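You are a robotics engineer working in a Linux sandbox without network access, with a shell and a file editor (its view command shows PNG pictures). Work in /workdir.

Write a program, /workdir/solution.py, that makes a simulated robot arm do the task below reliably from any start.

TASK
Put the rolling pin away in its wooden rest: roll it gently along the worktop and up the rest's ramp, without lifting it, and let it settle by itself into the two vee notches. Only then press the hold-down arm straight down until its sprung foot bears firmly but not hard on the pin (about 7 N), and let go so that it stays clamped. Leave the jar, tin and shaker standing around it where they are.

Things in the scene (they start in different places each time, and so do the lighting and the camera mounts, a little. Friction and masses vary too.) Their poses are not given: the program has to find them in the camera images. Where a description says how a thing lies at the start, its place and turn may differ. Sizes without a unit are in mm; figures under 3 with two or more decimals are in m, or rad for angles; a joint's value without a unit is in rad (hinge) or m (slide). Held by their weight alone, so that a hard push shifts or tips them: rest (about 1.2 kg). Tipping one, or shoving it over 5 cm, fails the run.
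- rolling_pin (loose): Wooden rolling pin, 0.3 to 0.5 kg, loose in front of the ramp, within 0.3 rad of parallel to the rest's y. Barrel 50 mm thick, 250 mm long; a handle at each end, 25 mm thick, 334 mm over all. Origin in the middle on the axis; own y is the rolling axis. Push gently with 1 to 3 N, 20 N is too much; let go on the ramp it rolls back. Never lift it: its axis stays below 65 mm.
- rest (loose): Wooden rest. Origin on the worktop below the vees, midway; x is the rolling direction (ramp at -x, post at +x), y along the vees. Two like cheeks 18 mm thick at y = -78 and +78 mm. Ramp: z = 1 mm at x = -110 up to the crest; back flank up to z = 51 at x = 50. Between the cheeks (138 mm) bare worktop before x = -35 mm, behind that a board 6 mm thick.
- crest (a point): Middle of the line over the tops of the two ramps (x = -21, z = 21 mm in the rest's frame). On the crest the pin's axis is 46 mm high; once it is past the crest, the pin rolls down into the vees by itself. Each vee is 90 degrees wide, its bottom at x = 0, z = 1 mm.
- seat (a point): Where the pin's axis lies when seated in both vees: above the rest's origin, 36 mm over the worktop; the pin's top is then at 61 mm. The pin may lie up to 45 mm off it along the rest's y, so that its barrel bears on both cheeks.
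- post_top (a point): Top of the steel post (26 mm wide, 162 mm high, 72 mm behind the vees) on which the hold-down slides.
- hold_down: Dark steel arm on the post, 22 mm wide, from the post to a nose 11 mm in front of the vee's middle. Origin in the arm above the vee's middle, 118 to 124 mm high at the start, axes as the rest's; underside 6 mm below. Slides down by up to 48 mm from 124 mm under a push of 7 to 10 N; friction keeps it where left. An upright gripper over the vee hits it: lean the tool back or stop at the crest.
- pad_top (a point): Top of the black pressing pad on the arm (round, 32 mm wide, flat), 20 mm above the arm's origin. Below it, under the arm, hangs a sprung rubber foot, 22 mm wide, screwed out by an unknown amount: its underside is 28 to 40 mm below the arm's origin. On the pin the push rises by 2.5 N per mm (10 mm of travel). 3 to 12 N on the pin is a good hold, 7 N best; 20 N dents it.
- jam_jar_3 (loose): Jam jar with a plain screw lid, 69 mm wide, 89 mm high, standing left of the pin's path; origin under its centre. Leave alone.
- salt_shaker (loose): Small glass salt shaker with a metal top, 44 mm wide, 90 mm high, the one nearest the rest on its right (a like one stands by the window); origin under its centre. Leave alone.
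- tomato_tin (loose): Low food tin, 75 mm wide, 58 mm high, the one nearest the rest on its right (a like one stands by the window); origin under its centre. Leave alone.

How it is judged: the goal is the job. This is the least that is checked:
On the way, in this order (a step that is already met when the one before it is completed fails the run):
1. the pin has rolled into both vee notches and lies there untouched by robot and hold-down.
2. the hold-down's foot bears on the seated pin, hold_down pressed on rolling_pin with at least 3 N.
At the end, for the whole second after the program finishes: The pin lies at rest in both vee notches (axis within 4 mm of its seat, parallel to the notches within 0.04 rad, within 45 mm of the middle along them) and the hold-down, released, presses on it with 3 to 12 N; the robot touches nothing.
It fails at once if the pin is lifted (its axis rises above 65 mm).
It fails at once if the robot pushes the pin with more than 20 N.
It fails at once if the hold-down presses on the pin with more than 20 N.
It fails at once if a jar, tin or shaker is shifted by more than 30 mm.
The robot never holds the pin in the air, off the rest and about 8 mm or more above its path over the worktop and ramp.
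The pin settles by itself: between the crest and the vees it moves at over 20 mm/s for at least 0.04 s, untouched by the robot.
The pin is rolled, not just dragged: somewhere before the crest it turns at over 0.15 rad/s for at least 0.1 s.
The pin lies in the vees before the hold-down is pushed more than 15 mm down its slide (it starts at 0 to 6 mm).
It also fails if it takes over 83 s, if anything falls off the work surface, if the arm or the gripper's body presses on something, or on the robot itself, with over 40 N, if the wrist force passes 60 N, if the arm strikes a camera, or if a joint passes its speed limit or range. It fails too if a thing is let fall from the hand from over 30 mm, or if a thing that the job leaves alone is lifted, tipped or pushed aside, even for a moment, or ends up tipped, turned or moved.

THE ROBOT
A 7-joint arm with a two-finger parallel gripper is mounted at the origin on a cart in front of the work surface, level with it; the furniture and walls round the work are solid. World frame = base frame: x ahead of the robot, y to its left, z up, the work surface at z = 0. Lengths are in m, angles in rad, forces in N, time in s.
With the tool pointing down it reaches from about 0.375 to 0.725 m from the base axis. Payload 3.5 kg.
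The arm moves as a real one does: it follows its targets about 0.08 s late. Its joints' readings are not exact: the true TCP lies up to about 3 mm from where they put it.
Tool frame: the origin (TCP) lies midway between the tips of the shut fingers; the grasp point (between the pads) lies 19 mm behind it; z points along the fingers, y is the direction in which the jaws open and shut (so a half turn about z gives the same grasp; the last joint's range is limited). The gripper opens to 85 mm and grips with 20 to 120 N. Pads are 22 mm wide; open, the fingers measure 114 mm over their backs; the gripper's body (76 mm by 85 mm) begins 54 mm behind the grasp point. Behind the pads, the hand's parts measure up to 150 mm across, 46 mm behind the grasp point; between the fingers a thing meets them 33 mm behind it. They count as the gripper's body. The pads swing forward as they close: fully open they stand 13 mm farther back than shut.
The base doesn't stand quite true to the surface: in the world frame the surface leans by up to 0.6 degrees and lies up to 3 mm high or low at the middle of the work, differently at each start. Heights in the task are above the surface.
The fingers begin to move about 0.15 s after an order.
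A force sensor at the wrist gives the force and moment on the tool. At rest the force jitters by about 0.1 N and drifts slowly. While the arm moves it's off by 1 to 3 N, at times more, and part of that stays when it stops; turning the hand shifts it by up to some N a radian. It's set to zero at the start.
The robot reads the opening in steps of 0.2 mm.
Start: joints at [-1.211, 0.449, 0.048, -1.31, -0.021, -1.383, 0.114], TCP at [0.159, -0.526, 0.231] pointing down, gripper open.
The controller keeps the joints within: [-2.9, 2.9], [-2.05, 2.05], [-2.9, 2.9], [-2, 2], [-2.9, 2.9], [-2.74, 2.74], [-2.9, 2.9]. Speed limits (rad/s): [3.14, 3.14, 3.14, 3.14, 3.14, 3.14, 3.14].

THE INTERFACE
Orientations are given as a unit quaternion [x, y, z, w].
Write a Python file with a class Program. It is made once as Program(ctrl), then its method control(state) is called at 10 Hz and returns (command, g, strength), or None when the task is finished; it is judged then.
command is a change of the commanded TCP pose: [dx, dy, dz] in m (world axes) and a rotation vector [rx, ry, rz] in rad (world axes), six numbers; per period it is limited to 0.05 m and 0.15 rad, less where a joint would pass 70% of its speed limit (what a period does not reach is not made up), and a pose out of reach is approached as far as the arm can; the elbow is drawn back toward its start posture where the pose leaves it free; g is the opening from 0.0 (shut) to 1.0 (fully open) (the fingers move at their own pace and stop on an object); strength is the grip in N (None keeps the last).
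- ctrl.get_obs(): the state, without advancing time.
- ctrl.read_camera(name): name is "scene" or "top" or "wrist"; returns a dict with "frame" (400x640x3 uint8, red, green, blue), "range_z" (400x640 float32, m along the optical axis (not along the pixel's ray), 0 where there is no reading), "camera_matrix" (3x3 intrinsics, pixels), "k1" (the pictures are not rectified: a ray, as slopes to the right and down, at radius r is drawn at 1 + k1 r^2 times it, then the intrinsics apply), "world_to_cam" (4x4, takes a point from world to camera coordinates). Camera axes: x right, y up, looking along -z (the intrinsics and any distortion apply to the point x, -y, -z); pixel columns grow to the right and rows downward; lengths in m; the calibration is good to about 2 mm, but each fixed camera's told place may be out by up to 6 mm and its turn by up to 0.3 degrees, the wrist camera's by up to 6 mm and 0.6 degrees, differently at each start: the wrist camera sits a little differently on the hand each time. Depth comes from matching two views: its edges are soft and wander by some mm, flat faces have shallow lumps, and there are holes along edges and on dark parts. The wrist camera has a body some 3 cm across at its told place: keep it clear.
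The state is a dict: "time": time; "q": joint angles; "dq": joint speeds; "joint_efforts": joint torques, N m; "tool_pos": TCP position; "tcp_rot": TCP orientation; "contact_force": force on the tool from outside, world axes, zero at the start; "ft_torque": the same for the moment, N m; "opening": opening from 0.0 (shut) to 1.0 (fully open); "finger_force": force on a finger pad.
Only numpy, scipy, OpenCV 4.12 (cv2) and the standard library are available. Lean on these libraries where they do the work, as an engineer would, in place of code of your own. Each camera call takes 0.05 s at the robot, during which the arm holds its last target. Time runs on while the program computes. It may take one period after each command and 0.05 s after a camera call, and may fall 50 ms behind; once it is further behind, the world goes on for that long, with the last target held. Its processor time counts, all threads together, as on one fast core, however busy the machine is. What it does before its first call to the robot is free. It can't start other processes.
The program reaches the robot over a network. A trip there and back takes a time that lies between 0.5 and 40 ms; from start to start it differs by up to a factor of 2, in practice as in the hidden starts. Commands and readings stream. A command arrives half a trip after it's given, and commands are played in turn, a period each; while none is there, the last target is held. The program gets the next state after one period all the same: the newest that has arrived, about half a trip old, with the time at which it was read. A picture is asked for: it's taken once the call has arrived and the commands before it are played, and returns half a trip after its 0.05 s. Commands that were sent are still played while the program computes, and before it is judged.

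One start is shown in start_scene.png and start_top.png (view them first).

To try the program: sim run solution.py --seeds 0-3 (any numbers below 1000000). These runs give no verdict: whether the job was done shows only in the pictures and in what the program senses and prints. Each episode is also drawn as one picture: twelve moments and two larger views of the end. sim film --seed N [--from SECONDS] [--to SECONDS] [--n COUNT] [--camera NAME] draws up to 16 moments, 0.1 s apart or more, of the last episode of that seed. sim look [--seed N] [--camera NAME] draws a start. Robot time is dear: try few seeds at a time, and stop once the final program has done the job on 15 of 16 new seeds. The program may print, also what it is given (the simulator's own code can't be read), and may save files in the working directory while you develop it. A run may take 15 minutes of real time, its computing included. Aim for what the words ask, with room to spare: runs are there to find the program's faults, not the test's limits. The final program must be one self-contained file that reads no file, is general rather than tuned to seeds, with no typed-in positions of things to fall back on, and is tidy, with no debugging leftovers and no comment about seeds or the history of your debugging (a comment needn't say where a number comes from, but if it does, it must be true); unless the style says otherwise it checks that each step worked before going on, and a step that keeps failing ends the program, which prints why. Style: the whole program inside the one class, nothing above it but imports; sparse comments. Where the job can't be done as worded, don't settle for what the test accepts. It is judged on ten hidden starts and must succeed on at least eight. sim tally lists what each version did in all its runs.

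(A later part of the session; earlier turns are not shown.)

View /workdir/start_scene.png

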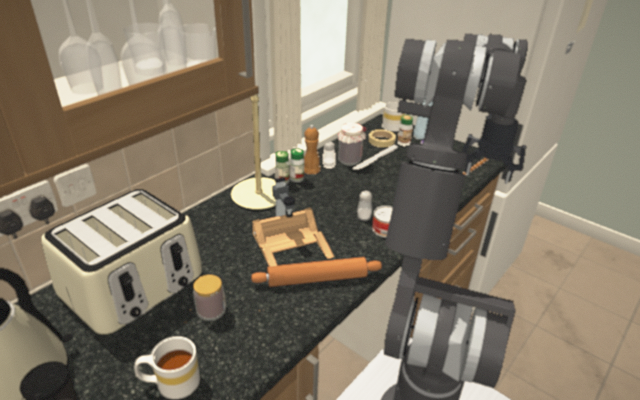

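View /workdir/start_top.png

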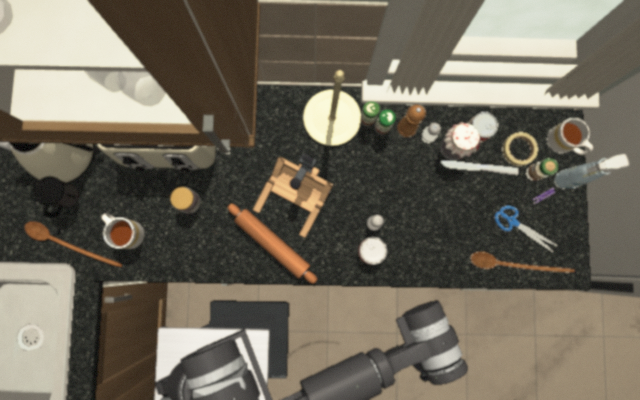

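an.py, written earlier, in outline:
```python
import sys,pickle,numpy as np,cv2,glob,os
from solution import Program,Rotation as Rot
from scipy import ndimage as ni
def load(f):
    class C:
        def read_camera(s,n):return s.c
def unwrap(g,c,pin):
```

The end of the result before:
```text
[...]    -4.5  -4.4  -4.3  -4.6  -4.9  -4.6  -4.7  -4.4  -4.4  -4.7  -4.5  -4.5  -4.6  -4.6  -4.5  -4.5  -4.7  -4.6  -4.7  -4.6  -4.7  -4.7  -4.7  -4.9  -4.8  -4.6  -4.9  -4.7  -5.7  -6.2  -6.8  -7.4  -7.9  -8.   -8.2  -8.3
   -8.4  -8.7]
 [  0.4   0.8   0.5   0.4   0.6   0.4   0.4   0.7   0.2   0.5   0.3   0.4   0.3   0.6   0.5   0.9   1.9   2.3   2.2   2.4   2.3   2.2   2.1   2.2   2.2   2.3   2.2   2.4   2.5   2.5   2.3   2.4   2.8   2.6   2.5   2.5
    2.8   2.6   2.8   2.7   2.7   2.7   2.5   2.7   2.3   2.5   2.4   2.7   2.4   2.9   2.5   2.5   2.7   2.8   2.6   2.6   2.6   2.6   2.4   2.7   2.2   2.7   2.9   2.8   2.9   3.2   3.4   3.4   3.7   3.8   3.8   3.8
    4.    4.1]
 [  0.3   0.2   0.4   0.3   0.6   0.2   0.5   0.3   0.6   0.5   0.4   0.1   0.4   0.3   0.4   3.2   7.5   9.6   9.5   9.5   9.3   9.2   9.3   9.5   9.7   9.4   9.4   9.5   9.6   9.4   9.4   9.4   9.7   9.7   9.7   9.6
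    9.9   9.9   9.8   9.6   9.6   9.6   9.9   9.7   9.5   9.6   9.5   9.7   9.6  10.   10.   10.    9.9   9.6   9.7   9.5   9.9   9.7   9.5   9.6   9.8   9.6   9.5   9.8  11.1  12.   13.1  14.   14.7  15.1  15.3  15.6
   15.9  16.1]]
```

```bash
cd /workdir; cat > tr.py <<'E'
from an import *
L,P,g=load(sys.argv[1]);print(g.camera_shift*1e3,g.origin*1e3,g.axes.as_euler('ZYX')*1e3)
for st,p,q,tag,_ in L:
    if float(sys.argv[2])<st['time']<float(sys.argv[3]):
        T=[[.011,.046,-.013],[.011,-.046,-.013]]
        print('%.2f'%st['time'],(g.local(p+Rot.from_quat(q).apply(T))*1e3).ravel(),(g.local(st['tool_pos']+Rot.from_quat(st['tcp_rot']).apply(T))*1e3).ravel(),g.axes.inv().apply(st['contact_force']),(st['q']*1e3).astype(int))
E
python3 tr.py data/r_557_364.pkl 6.5 11.5;python3 tr.py data/r_557_364.pkl 16 18; python3 tr.py data/r_574_253.pkl 7 14; python3 - <<'E'
from an import *
L,P,g=load('data/r_557_364.pkl');S=[]
for f in sorted(glob.glob('data/g_*')):
    d=pickle.load(open(f,'rb'));g.ctrl.c=d['wrist'];g.state=d['st'];g.camera_shift=np.zeros(3);g.calibrate_wrist_camera();S.append(g.camera_shift*1e3)
print(np.array(S).T,np.mean(S,0),np.std(S,0))
E
```

```text
[ 3.3 -2.7  3. ] [ 557.4 -364.5    3.8] [-588.3    3.5   12.5]
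6.54 [-189.7  -44.6    8.5 -189.9   46.9   17.5] [-195.   -47.5   10.3 -194.2   44.3   15.6] [-0.6 -0.9 -0. ] [ -485   498   -20 -1966   128  -563    -5]
6.64 [-188.2  -44.5    7.7 -188.9   46.9   18.2] [-193.3  -47.4    9.2 -192.8   44.3   16.5] [-0.2 -0.2  0.1] [ -518   496     0 -1965   153  -562   -42]
6.74 [-187.2  -44.4    7.1 -188.3   46.9   18.7] [-191.6  -47.5    8.2 -191.4   44.    17.3] [-0.5 -0.3  0.1] [ -549   494    19 -1963   177  -562   -79]
6.84 [-186.7  -44.4    7.  -188.2   46.8   18.8] [-189.8  -48.1    7.6 -189.9   43.3   18.1] [-0.1 -0.1  0.1] [ -574   493    34 -1962   196  -562  -109]
6.94 [-186.7  -44.4    7.  -188.2   46.8   18.8] [-188.7  -49.2    7.4 -189.1   42.1   18.8] [-0.6 -0.3  0.2] [ -591   493    43 -1960   208  -564  -130]
7.04 [-186.3  -44.7    7.3 -188.1   46.7   18.4] [-188.1  -48.1    7.6 -189.    43.1   19.3] [-0.4 -0.4  0. ] [ -594   492    46 -1959   214  -565  -141]
7.21 [-185.4  -45.1    8.3 -187.3   46.5   17.3] [-187.9  -46.8    7.9 -189.    44.4   19.6] [-0.8 -0.2 -0.1] [ -590   492    44 -1958   215  -566  -142]
7.31 [-184.2  -45.6    9.8 -186.    46.2   15.5] [-187.5  -47.1    9.1 -188.8   44.2   19.8] [-0.3 -0.3 -0.2] [ -572   492    31 -1958   204  -563  -129]
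7.41 [-182.9  -46.1   11.6 -184.3   45.9   13.5] [-186.1  -47.5   11.  -187.4   44.1   19.4] [-0.9 -0.2  0.1] [ -534   494     5 -1958   180  -554   -95]
7.51 [-181.6  -46.5   13.5 -182.3   45.5   11.3] [-184.8  -47.7   12.6 -185.9   44.1   17.8] [-0.8 -0.1 -0.3] [ -477   501   -33 -1958   145  -541   -43]
7.61 [-180.4  -46.7   15.4 -180.5   45.1    9.3] [-183.8  -47.9   14.2 -184.4   44.1   15.6] [-0.6 -0.2 -0.7] [ -410   512   -80 -1958   102  -528    21]
7.71 [-179.6  -46.9   16.8 -178.8   44.7    7.7] [-182.7  -47.7   15.9 -183.    44.3   13.3] [-2.4 -0.   0.7] [ -338   527  -129 -1957    59  -517    86]
7.81 [-179.1  -46.9   17.8 -177.7   44.5    6.7] [-181.4  -45.8   17.5 -181.4   46.    11.3] [-0.6  1.5 -0.3] [ -270   544  -176 -1954    22  -508   149]
7.91 [-179.1  -46.8   18.1 -177.2   44.4    6.3] [-180.3  -45.5   18.9 -179.6   46.     9.8] [-0.9  0.6  0.3] [ -219   559  -213 -1950    -5  -504   200]
8.01 [-179.1  -46.8   18.1 -177.2   44.4    6.3] [-179.9  -45.4   19.7 -178.5   45.9    8.9] [-0.5 -0.2 -0.2] [ -187   570  -236 -1947   -20  -502   233]
8.11 [-178.9  -46.7   17.7 -176.8   44.7    6.7] [-179.9  -46.4   19.9 -178.    44.8    8.3] [-0.3  0.1  0. ] [ -176   576  -246 -1945   -26  -502   246]
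8.28 [-178.1  -46.5   16.6 -175.9   45.1    7.7] [-180.   -48.5   19.6 -177.8   42.7    8. ] [-0.  -0.   0.1] [ -178   577  -248 -1945   -27  -501   246]
8.38 [-176.7  -46.2   14.9 -174.8   45.6    9.1] [-180.   -48.9   17.9 -177.7   42.4    7.2] [-0.7 -0.3  0. ] [ -194   575  -237 -1945   -16  -500   232]
8.48 [-174.9  -45.9   12.8 -173.5   46.1   10.9] [-178.1  -48.4   16.8 -176.    43.2    8.3] [-0.5 -0.3  0.4] [ -230   566  -211 -1945     4  -497   199]
8.58 [-173.   -45.5   10.6 -172.2   46.5   12.9] [-176.4  -48.3   15.2 -174.4   43.6   10. ] [-0.4  0.1 -0.8] [ -284   552  -173 -1947    36  -493   149]
8.68 [-171.   -45.1    8.7 -171.1   46.7   14.7] [-174.6  -48.2   13.1 -173.2   43.8   11.8] [-0.1 -0.5 -0.7] [ -351   537  -125 -1950    77  -490    84]
8.78 [-169.3  -44.7    7.1 -170.3   46.9   16.2] [-172.6  -48.2   11.1 -171.8   43.8   13.7] [ 0.5  0.6 -0.2] [ -424   524   -73 -1952   121  -490    13]
8.88 [-168.2  -44.5    6.  -169.9   46.9   17.1] [-170.2  -48.5    9.3 -170.    43.3   15.6] [-0.4 -0.2 -0.5] [ -493   514   -24 -1952   164  -491   -53]
8.98 [-167.6  -44.4    5.7 -169.9   46.8   17.4] [-169.2  -50.6    7.8 -169.3   40.9   16.9] [-0.7 -2.1  0.5] [ -551   509    13 -1952   198  -496  -109]
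9.08 [-167.6  -44.4    5.7 -169.9   46.8   17.4] [-168.6  -50.3    6.6 -169.5   41.1   17.5] [-0.6 -1.2  0.1] [ -584   507    37 -1952   221  -500  -147]
9.18 [-167.2  -44.7    6.1 -169.7   46.7   17. ] [-168.8  -49.3    6.2 -170.2   41.9   17.7] [-0.3 -0.4  0. ] [ -595   506    45 -1952   230  -503  -164]
9.35 [-166.4  -45.1    7.  -168.9   46.5   15.9] [-168.9  -47.     6.4 -170.7   44.3   18. ] [-0.5 -1.3 -0.5] [ -591   505    44 -1952   232  -504  -166]
9.45 [-165.3  -45.6    8.5 -167.4   46.2   14.2] [-167.4  -42.4    7.7 -170.1   48.9   18.5] [-0.4 -0.   0.4] [ -568   506    36 -1950   221  -504  -152]
9.55 [-164.1  -46.1   10.3 -165.6   45.9   12.1] [-166.4  -42.4    8.9 -169.1   49.2   17.5] [-0.2 -0.4 -0.4] [ -527   510     6 -1949   197  -495  -117]
9.65 [-162.9  -46.5   12.3 -163.6   45.5   10.1] [-165.4  -42.7   10.3 -167.7   49.1   15.7] [ 0.5 -0.7  0.1] [ -467   518   -36 -1948   162  -482   -63]
9.75 [-161.9  -46.7   14.3 -161.7   45.1    8.2] [-164.4  -42.8   12.  -166.    49.1   13.6] [-0.3 -0.7 -0.1] [ -395   532   -89 -1945   121  -471     2]
9.85 [-161.2  -46.9   15.8 -160.1   44.7    6.7] [-163.2  -42.5   13.8 -164.1   49.5   11.5] [-0.5 -0.3  0.4] [ -320   550  -145 -1939    80  -466    71]
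9.95 [-160.8  -46.9   16.8 -158.9   44.5    5.7] [-162.   -40.4   15.5 -162.5   51.4    9.6] [-0.9  1.4 -0.6] [ -250   570  -195 -1930    46  -465   132]
10.05 [-160.8  -46.8   17.1 -158.4   44.4    5.4] [-160.8  -40.4   17.  -160.5   51.2    8.3] [-1.1  0.5 -0.3] [ -199   588  -234 -1923    21  -465   181]
10.15 [-160.8  -46.8   17.1 -158.4   44.4    5.4] [-160.3  -40.2   17.9 -159.4   51.2    7.4] [-0.7  0.8 -0.5] [ -168   600  -258 -1917     7  -467   209]
10.25 [-160.6  -46.7   16.7 -158.    44.7    5.8] [-160.2  -41.4   18.2 -158.8   49.9    7. ] [-0.9 -0.3 -0.1] [ -157   606  -269 -1914     2  -468   223]
10.42 [-159.8  -46.5   15.7 -157.3   45.1    6.8] [-160.5  -44.1   17.8 -158.6   47.2    6.4] [-0.6  0.8  0.4] [ -159   608  -271 -1913     1  -469   225]
10.52 [-158.4  -46.2   14.1 -156.3   45.6    8.4] [-161.3  -49.1   16.  -158.5   42.2    5.1] [ 0.  -0.8 -0.2] [ -178   609  -264 -1913     9  -469   214]
10.62 [-156.6  -45.9   12.1 -155.1   46.1   10.3] [-160.5  -49.6   13.6 -157.8   41.9    4.9] [ 0.1 -0.2 -0.2] [ -217   600  -236 -1913    27  -469   184]
10.72 [-154.6  -45.5   10.1 -153.9   46.5   12.3] [-158.7  -49.4   11.9 -156.3   42.4    6.4] [-0.1 -0.3  1. ] [ -275   585  -192 -1913    54  -470   136]
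10.82 [-152.7  -45.1    8.2 -152.9   46.7   14.3] [-156.7  -49.4   10.  -155.    42.6    8.4] [-0.1 -1.1 -0.1] [ -345   569  -139 -1913    89  -475    75]
10.92 [-151.1  -44.7    6.7 -152.2   46.9   15.8] [-155.3  -49.4    7.8 -154.3   42.6   10.1] [ 0.4 -0.2 -0.3] [ -420   556   -82 -1913   127  -482     9]
11.02 [-149.9  -44.5    5.7 -151.8   46.9   16.8] [-154.1  -49.9    5.8 -153.7   41.9   11.7] [ 0.1 -0.2  0.1] [ -491   547   -31 -1912   164  -491   -53]
11.12 [-149.4  -44.4    5.4 -151.8   46.8   17.1] [-152.8  -51.6    4.5 -152.8   40.    13.2] [-0.5 -1.3 -0.3] [ -548   542     8 -1909   194  -501  -105]
11.22 [-159.6  -46.    11.2 -159.6   46.    11.2] [-152.5  -51.5    3.7 -152.9   39.9   14.3] [-7.4 -0.1  9.5] [ -581   539    31 -1907   213  -510  -136]
11.32 [-162.6  -46.    11.2 -162.6   46.    11.2] [-153.5  -56.5    6.2 -152.8   35.2   14. ] [ 0.7 -5.   0.8] [ -538   541    -7 -1908   187  -501   -94]
11.42 [-165.6  -46.    11.3 -165.6   46.    11.3] [-159.   -46.4    9.6 -158.9   45.6   11. ] [ 0.4  4.8 -2.6] [ -396   549   -95 -1925   118  -476    17]
[ 3.3 -2.7  3. ] [ 557.4 -364.5    3.8] [-588.3    3.5   12.5]
16.09 [-164.2  -46.    11.2 -164.2   46.    11.2] [-164.7  -48.7   10.8 -164.3   43.3   10.5] [-0.3 -0.   0.1] [ -358   549  -131 -1938   118  -466    29]
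16.19 [-164.2  -46.    11.2 -164.2   46.    11.2] [-164.7  -48.7   10.8 -164.2   43.3   10.5] [-0.2  0.1 -0. ] [ -358   549  -131 -1938   118  -465    29]
16.29 [-164.2  -46.    11.2 -164.2   46.    11.2] [-164.7  -48.7   10.8 -164.2   43.3   10.5] [-0.4 -0.1 -0. ] [ -358   549  -131 -1938   118  -465    29]
16.39 [-164.2  -46.    11.2 -164.2   46.    11.2] [-164.7  -48.7   10.8 -164.2   43.3   10.5] [-0.4 -0.1  0.1] [ -358   549  -131 -1938   118  -465    29]
16.49 [-164.2  -46.    11.2 -164.2   46.    11.2] [-164.7  -48.7   10.8 -164.2   43.3   10.5] [-0.3 -0.2  0. ] [ -358   549  -131 -1938   118  -465    29]
16.59 [-164.   -45.9   11.  -163.7   46.1   11.4] [-164.7  -48.7   10.8 -164.2   43.3   10.5] [-0.4 -0.2 -0. ] [ -358   549  -131 -1938   118  -465    29]
16.69 [-163.3  -45.7   10.5 -162.9   46.3   12. ] [-164.7  -48.6   10.5 -164.2   43.4   10.4] [-0.8 -0.  -0.1] [ -360   549  -130 -1938   119  -465    28]
16.79 [-162.1  -45.4    9.7 -161.7   46.5   12.8] [-164.9  -48.4    9.5 -164.2   43.6    9.8] [-0.3 -0.  -0.3] [ -368   549  -123 -1938   125  -465    22]
16.89 [-160.5  -45.2    8.7 -160.4   46.7   13.8] [-165.5  -48.4    7.6 -164.7   43.6    9.1] [ 0.1  0.  -0.1] [ -389   548  -108 -1938   137  -469     6]
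16.99 [-158.7  -44.9    7.7 -159.    46.8   14.8] [-163.8  -48.3    7.2 -163.1   43.7   10.3] [-0.  -0.3  0.1] [ -419   544   -86 -1934   153  -474   -18]
17.09 [-157.   -44.6    6.8 -157.8   46.9   15.7] [-162.1  -48.1    6.3 -161.6   43.7   11.4] [-0.1 -0.1  0.5] [ -456   540   -59 -1931   173  -480   -50]
17.19 [-155.5  -44.5    6.  -156.9   46.9   16.5] [-160.4  -48.     5.4 -160.3   43.7   12.4] [-0.1 -0.3 -0.2] [ -494   537   -32 -1927   193  -487   -84]
17.29 [-154.5  -44.4    5.6 -156.4   46.9   17. ] [-158.8  -48.1    4.5 -159.1   43.5   13.4] [-0.5 -0.4 -0.2] [ -529   535    -7 -1923   213  -494  -117]
17.39 [-154.   -44.4    5.4 -156.4   46.8   17.1] [-158.2  -48.3    3.8 -158.7   43.1   14.2] [-6.3  1.8  7.3] [ -557   533    12 -1919   228  -503  -141]
17.49 [-154.2  -44.5    8.  -156.6   46.8   19.4] [-158.1  -48.2    3.6 -159.    43.1   14.8] [-11.    2.3  12.7] [ -573   532    23 -1918   238  -510  -159]
17.59 [-155.   -44.5   15.5 -157.1   46.9   26.1] [-157.7  -48.2    4.1 -159.    43.1   15.5] [-4.3  0.2  1.9] [ -578   531    26 -1916   241  -512  -168]
17.69 [-156.2  -44.6   27.3 -158.    46.9   36.5] [-156.1  -49.1    7.8 -157.3   42.2   19. ] [-1.2 -1.4 -0.8] [ -573   526    21 -1913   237  -516  -163]
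17.79 [-157.6  -44.6   42.  -159.2   47.    49.7] [-156.6  -48.8   16.3 -157.7   42.6   26.5] [-0.  -0.8 -0.2] [ -552   511     4 -1911   225  -531  -143]
17.89 [-159.2  -44.7   58.3 -160.4   47.1   64.2] [-157.4  -48.2   28.9 -158.4   43.4   37.7] [-0.7  1.5 -0.5] [ -521   490   -18 -1907   205  -554  -114]
17.99 [-160.9  -44.7   74.7 -161.7   47.2   78.7] [-158.6  -47.7   43.9 -159.5   44.    51.1] [-1.6  0.1 -0.9] [ -486   465   -45 -1902   179  -582   -77]
[2.6 3.6 2.4] [ 574.4 -253.5   -0.4] [-214.7    8.2    0.1]
7.01 [-193.4  -44.4    9.8 -193.5   46.8   21.7] [-196.3  -47.1   11.1 -195.5   44.3   21.3] [-0.2  0.2 -0.1] [ -465   509    -4 -1928   165  -734  -368]
7.11 [-193.4  -44.4    9.8 -193.5   46.8   21.7] [-195.2  -46.4   10.6 -194.9   44.9   21.7] [-0.3  0.8  0.2] [ -476   510     2 -1924   174  -739  -385]
7.21 [-192.9  -44.7   10.1 -193.5   46.7   21.3] [-194.7  -45.8   10.4 -194.7   45.4   21.9] [-0.2  0.1 -0.2] [ -479   511     4 -1922   178  -742  -393]
7.38 [-192.   -45.1   11.1 -192.8   46.5   20.2] [-194.3  -44.8   10.4 -194.6   46.5   21.9] [-0.3  0.3  0.1] [ -477   511     3 -1922   179  -742  -394]
7.48 [-190.6  -45.6   12.6 -191.7   46.2   18.5] [-192.7  -45.4   11.2 -193.3   46.    21.6] [ 0.4 -0.1  0.6] [ -463   511    -4 -1922   170  -735  -385]
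7.58 [-189.1  -46.1   14.4 -190.2   45.9   16.4] [-192.1  -45.9   11.8 -192.9   45.7   19.9] [-0.4  0.1  0.1] [ -432   511   -22 -1929   151  -718  -360]
7.68 [-187.5  -46.5   16.3 -188.5   45.5   14.2] [-190.9  -46.2   13.2 -191.7   45.7   18.1] [ 0.  -0.7  0.2] [ -386   511   -49 -1939   124  -694  -318]
7.78 [-186.1  -46.7   18.2 -186.9   45.1   12.2] [-189.3  -46.4   15.5 -190.2   45.6   16.6] [-0.  -0.5  0.7] [ -327   513   -86 -1950    92  -667  -269]
7.88 [-185.1  -46.9   19.7 -185.5   44.7   10.6] [-188.6  -46.2   17.4 -189.4   45.7   14.5] [ 0.2  0.7 -0.2] [ -262   519  -129 -1959    60  -642  -215]
7.98 [-184.5  -46.9   20.7 -184.5   44.5    9.5] [-187.3  -45.7   19.  -188.    46.1   12.4] [-0.3  0.3  0.8] [ -197   529  -172 -1967    32  -619  -165]
8.08 [-184.4  -46.8   21.  -184.    44.4    9.1] [-185.7  -44.1   20.4 -186.3   47.4   10.8] [-0.3  0.9  0.1] [ -142   539  -208 -1971    11  -602  -123]
8.18 [-184.4  -46.8   21.  -184.    44.4    9.1] [-185.2  -44.2   21.2 -185.4   47.1    9.9] [ 0.1  0.8 -0.4] [ -108   547  -232 -1973     0  -591   -96]
8.28 [-184.4  -46.7   20.7 -183.5   44.7    9.5] [-185.1  -45.    21.6 -185.    46.2    9.5] [-0.6  1.2  0.1] [  -97   550  -242 -1975    -4  -586   -85]
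8.45 [-183.7  -46.5   19.5 -182.6   45.1   10.4] [-185.6  -46.8   21.6 -185.3   44.4    9.4] [ 0.3  1.1 -0.1] [  -99   551  -244 -1975    -5  -584   -85]
8.55 [-182.5  -46.2   17.8 -181.3   45.6   11.9] [-186.8  -47.2   19.7 -186.2   44.1    8.4] [-0.5  1.1 -0.3] [ -115   550  -234 -1975     4  -586   -98]
8.65 [-181.   -45.9   15.7 -179.8   46.1   13.7] [-186.8  -47.1   18.  -185.8   44.5    9. ] [-1.8  0.9  1.3] [ -150   544  -211 -1970    26  -595  -128]
8.75 [-179.2  -45.5   13.6 -178.3   46.5   15.7] [-185.8  -47.1   16.2 -184.6   44.8   10.5] [-1.   0.8  1.5] [ -202   536  -178 -1962    58  -608  -175]
8.85 [-177.5  -45.1   11.5 -176.9   46.7   17.5] [-184.3  -46.9   14.1 -183.1   45.1   12.3] [-1.1  0.1  1.7] [ -263   529  -139 -1952    95  -624  -232]
8.95 [-176.1  -44.7    9.9 -175.9   46.9   19.1] [-182.8  -47.    12.  -181.7   45.    14.2] [-1.7  0.9  1. ] [ -327   525   -99 -1941   135  -643  -292]
9.05 [-175.   -44.5    8.8 -175.4   46.9   20. ] [-181.7  -48.2   10.1 -180.6   43.6   16. ] [-0.5 -0.1  0.7] [ -387   524   -64 -1929   171  -663  -348]
9.15 [-174.5  -44.4    8.5 -175.3   46.8   20.4] [-180.2  -48.     8.9 -179.6   43.5   17.7] [-1.4  0.4  2.1] [ -430   523   -38 -1920   199  -680  -392]
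9.25 [-174.5  -44.4    8.5 -175.3   46.8   20.4] [-178.9  -47.9    8.6 -178.7   43.5   19.2] [-1.3  0.2  1.6] [ -457   524   -21 -1913   215  -691  -421]
9.35 [-174.1  -44.7    8.8 -175.2   46.7   20. ] [-177.2  -47.     8.8 -177.6   44.3   20.1] [-0.3 -0.2  0.3] [ -466   524   -14 -1909   222  -695  -434]
9.52 [-173.2  -45.1    9.8 -174.5   46.5   18.9] [-176.4  -45.5    8.9 -177.1   45.7   20.3] [-1.3 -0.4  0.2] [ -464   524   -13 -1908   223  -696  -435]
9.62 [-171.9  -45.6   11.3 -173.3   46.2   17.1] [-174.3  -45.6    9.7 -175.3   45.8   20.1] [-0.8 -0.3  1. ] [ -451   524   -20 -1909   213  -689  -425]
9.72 [-170.5  -46.1   13.1 -171.7   45.9   15.1] [-173.4  -46.1   10.5 -174.6   45.6   18.5] [-0.6 -0.2  0.1] [ -420   524   -38 -1916   194  -670  -399]
9.82 [-169.   -46.5   15.  -169.9   45.5   12.9] [-171.9  -46.2   12.2 -173.3   45.7   17. ] [0.3 0.1 0.5] [ -372   524   -66 -1926   166  -645  -358]
9.92 [-167.7  -46.7   16.9 -168.2   45.1   10.9] [-169.9  -46.4   14.9 -171.1   45.6   15.9] [-0.6  0.3 -0.2] [ -313   525  -104 -1936   133  -615  -306]
10.02 [-166.8  -46.9   18.4 -166.7   44.7    9.2] [-168.3  -46.4   16.9 -169.3   45.5   13.9] [-0.4  0.7 -0.5] [ -247   532  -147 -1946   100  -586  -249]
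10.12 [-166.2  -46.9   19.4 -165.6   44.5    8.2] [-167.   -45.9   18.6 -167.6   45.8   11.9] [-0.2 -0.2  0.4] [ -183   543  -191 -1954    70  -561  -195]
10.22 [-166.2  -46.8   19.7 -165.1   44.4    7.8] [-165.5  -44.1   19.9 -165.8   47.4   10.3] [0.1 0.9 0.6] [ -127   554  -227 -1958    48  -543  -151]
10.32 [-166.2  -46.8   19.7 -165.1   44.4    7.8] [-165.   -44.    20.7 -164.8   47.3    9.4] [ 0.3  0.4 -0.2] [  -94   562  -251 -1960    35  -532  -122]
10.42 [-166.1  -46.7   19.3 -164.6   44.7    8.2] [-165.4  -44.7   20.9 -164.8   46.5    8.8] [-0.2  1.  -0.3] [  -82   566  -261 -1961    30  -528  -109]
10.58 [-165.3  -46.5   18.2 -163.8   45.1    9.1] [-166.5  -46.7   20.7 -165.6   44.5    8.5] [0.1 1.3 0.1] [  -84   567  -263 -1962    30  -528  -108]
10.68 [-164.1  -46.2   16.5 -162.5   45.6   10.6] [-168.2  -47.1   18.5 -167.    44.2    7.2] [-1.1  0.5 -0. ] [ -101   566  -252 -1962    40  -531  -121]
10.78 [-162.4  -45.9   14.4 -161.1   46.1   12.5] [-168.2  -47.    16.6 -166.8   44.5    7.6] [-1.   1.4  0.1] [ -139   559  -226 -1958    60  -540  -152]
10.88 [-160.6  -45.5   12.2 -159.7   46.5   14.4] [-167.1  -47.1   14.7 -165.7   44.7    9. ] [-1.2 -0.2  0.2] [ -194   550  -188 -1952    90  -553  -199]
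10.98 [-158.8  -45.1   10.2 -158.5   46.7   16.2] [-165.6  -47.2   12.7 -164.4   44.8   10.8] [-0.8 -0.2  1. ] [ -260   541  -143 -1943   126  -570  -257]
11.08 [-157.2  -44.7    8.6 -157.6   46.9   17.7] [-164.2  -47.7   10.5 -163.2   44.2   12.7] [-2.1  0.6  2.2] [ -329   535   -98 -1933   165  -590  -318]
11.18 [-156.1  -44.5    7.5 -157.1   46.9   18.7] [-162.9  -48.4    8.6 -162.2   43.4   14.5] [-1.7  0.5  1.7] [ -390   532   -59 -1922   200  -610  -375]
11.28 [-155.6  -44.4    7.2 -157.    46.8   19. ] [-161.3  -48.2    7.2 -161.2   43.4   16. ] [-1.5  0.6  1.5] [ -437   532   -29 -1913   228  -628  -420]
11.38 [-155.6  -44.4    7.2 -157.    46.8   19. ] [-160.   -48.1    6.8 -160.5   43.3   17.4] [-1.4 -0.2  1.6] [ -465   532   -11 -1906   244  -640  -450]
11.48 [-155.2  -44.7    7.6 -156.9   46.7   18.6] [-158.7  -47.3    7.  -159.6   44.    18.2] [-1.  -0.5  0.2] [ -474   532    -4 -1903   250  -645  -462]
11.65 [-154.3  -45.1    8.5 -156.2   46.5   17.5] [-157.   -45.8    7.4 -158.4   45.5   18.7] [-1.5 -1.5  0.1] [ -473   532    -2 -1900   252  -646  -464]
11.75 [-153.1  -45.6   10.  -154.8   46.2   15.8] [-153.9  -42.9    8.3 -155.9   48.4   19.2] [-1.7 -0.5 -0.2] [ -461   532    -3 -1898   246  -643  -456]
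11.85 [-151.8  -46.1   11.8 -153.1   45.9   13.7] [-150.8  -42.9   10.  -153.    48.7   18.6] [-1.3 -0.7  1. ] [ -429   532   -21 -1902   227  -624  -430]
11.95 [-150.4  -46.5   13.8 -151.2   45.5   11.6] [-149.3  -43.    11.9 -151.5   48.8   17.2] [ 0.1 -0.2  0.3] [ -381   532   -51 -1911   199  -598  -388]
12.05 [-149.3  -46.7   15.6 -149.4   45.1    9.6] [-147.4  -43.2   14.5 -149.2   48.8   16.1] [ 0.4  0.1 -0.1] [ -320   534   -91 -1922   165  -567  -334]
12.15 [-148.4  -46.9   17.1 -147.8   44.7    7.9] [-146.   -43.1   16.5 -147.3   48.9   14. ] [-0.3  0.3 -0.6] [ -252   542  -137 -1931   131  -537  -275]
12.25 [-147.9  -46.9   18.1 -146.6   44.5    6.9] [-144.7  -42.6   18.1 -145.4   49.2   12.1] [-0.8  0.4  0. ] [ -186   554  -183 -1938   101  -511  -218]
12.35 [-147.9  -46.8   18.4 -146.1   44.4    6.6] [-143.4  -40.8   19.5 -143.7   50.8   10.5] [-0.2  0.7 -0.2] [ -130   565  -222 -1942    78  -493  -172]
12.45 [-147.9  -46.8   18.4 -146.1   44.4    6.6] [-142.8  -40.5   20.2 -142.6   50.9    9.5] [-0.1  0.6  0.3] [  -95   574  -247 -1944    65  -482  -142]
12.55 [-147.7  -46.7   18.  -145.7   44.7    6.9] [-143.6  -41.4   20.1 -142.8   49.9    8.8] [0.1 1.1 0.5] [  -83   579  -257 -1945    60  -478  -129]
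12.72 [-146.9  -46.5   16.8 -144.9   45.1    7.9] [-145.4  -44.2   19.3 -144.2   47.1    7.8] [0.  0.3 1.3] [  -86   581  -260 -1946    59  -476  -127]
12.82 [-145.6  -46.2   15.1 -143.7   45.6    9.4] [-148.9  -49.2   17.  -146.7   42.1    6.1] [1.  0.2 0.6] [ -105   582  -255 -1948    69  -476  -139]
12.92 [-143.8  -45.9   13.1 -142.4   46.1   11.2] [-151.2  -49.9   13.5 -148.7   41.7    4.8] [-0.3  1.4  0.5] [ -145   576  -227 -1947    88  -485  -169]
13.02 [-141.9  -45.5   11.3 -141.1   46.5   13.5] [-150.5  -49.9   11.4 -148.1   41.9    5.9] [-1.5 -0.   1.4] [ -204   565  -184 -1942   116  -498  -216]
13.12 [-139.9  -45.1    9.6 -140.    46.7   15.7] [-148.8  -49.9    9.4 -146.9   42.1    7.7] [-1.5  1.3  1.6] [ -273   555  -134 -1934   150  -516  -275]
13.22 [-138.3  -44.7    8.3 -139.2   46.9   17.4] [-147.1  -50.2    7.5 -145.7   41.8    9.9] [-0.   0.8  1.7] [ -346   547   -84 -1925   187  -538  -337]
13.32 [-137.1  -44.5    7.5 -138.7   46.9   18.6] [-145.9  -51.4    5.9 -144.9   40.4   12. ] [-1.1  0.9  1. ] [ -412   543   -40 -1915   221  -560  -395]
13.42 [-136.6  -44.4    7.2 -138.7   46.8   18.9] [-144.4  -51.2    4.7 -144.1   40.3   13.6] [-2.  -0.2  1.6] [ -460   542    -7 -1906   248  -579  -441]
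13.52 [-147.   -46.    12.4 -147.    46.    12.4] [-144.3  -51.3    4.2 -144.5   40.1   14.9] [-8.1  2.8 13.6] [ -489   542    11 -1900   264  -594  -469]
13.62 [-150.1  -46.    12.6 -150.1   46.    12.6] [-145.3  -55.5    6.3 -144.6   36.1   14.2] [ 0.6 -0.9 -0.1] [ -451   542   -20 -1904   238  -579  -430]
13.72 [-153.2  -46.    12.8 -153.2   46.    12.8] [-149.2  -47.4    9.8 -149.3   44.6   11.1] [ 0.2  4.3 -1.6] [ -325   543   -93 -1927   168  -548  -325]
13.82 [-156.3  -46.    13.  -156.3   46.    13. ] [-152.1  -48.7   11.3 -151.9   43.3   11.2] [ 1.4 -0.4 -0.3] [ -303   543  -111 -1932   151  -547  -302]
13.92 [-159.4  -46.    13.3 -159.4   46.    13.3] [-156.   -49.8   11.2 -155.5   42.2   10.9] [-0.1  0.4  0.3] [ -300   543  -116 -1933   147  -557  -297]
[[ 0.5  0.5  0.3  1.6  3.7  4.9 -1.7  0.6  3.   3.2 -0.6 -3.1  3.6  1.7 -0.2 -1.5  2.5  1.5 -4.1  3. ]
 [-2.4 -2.9  1.2  1.7  3.1 -2.  -0.2 -3.5 -2.   0.4  4.8  0.5 -1.5  2.5 -0.8 -0.5 -1.2 -1.   3.9  3.1]
 [ 5.8  2.8  3.5  2.7 -0.6 -1.3  4.9  3.4  2.2  3.9  4.3  4.6  4.5  1.8  3.7  2.5 -0.6  5.9 -1.3  2.1]] [1.  0.2 2.7] [2.3 2.3 2.2]
```

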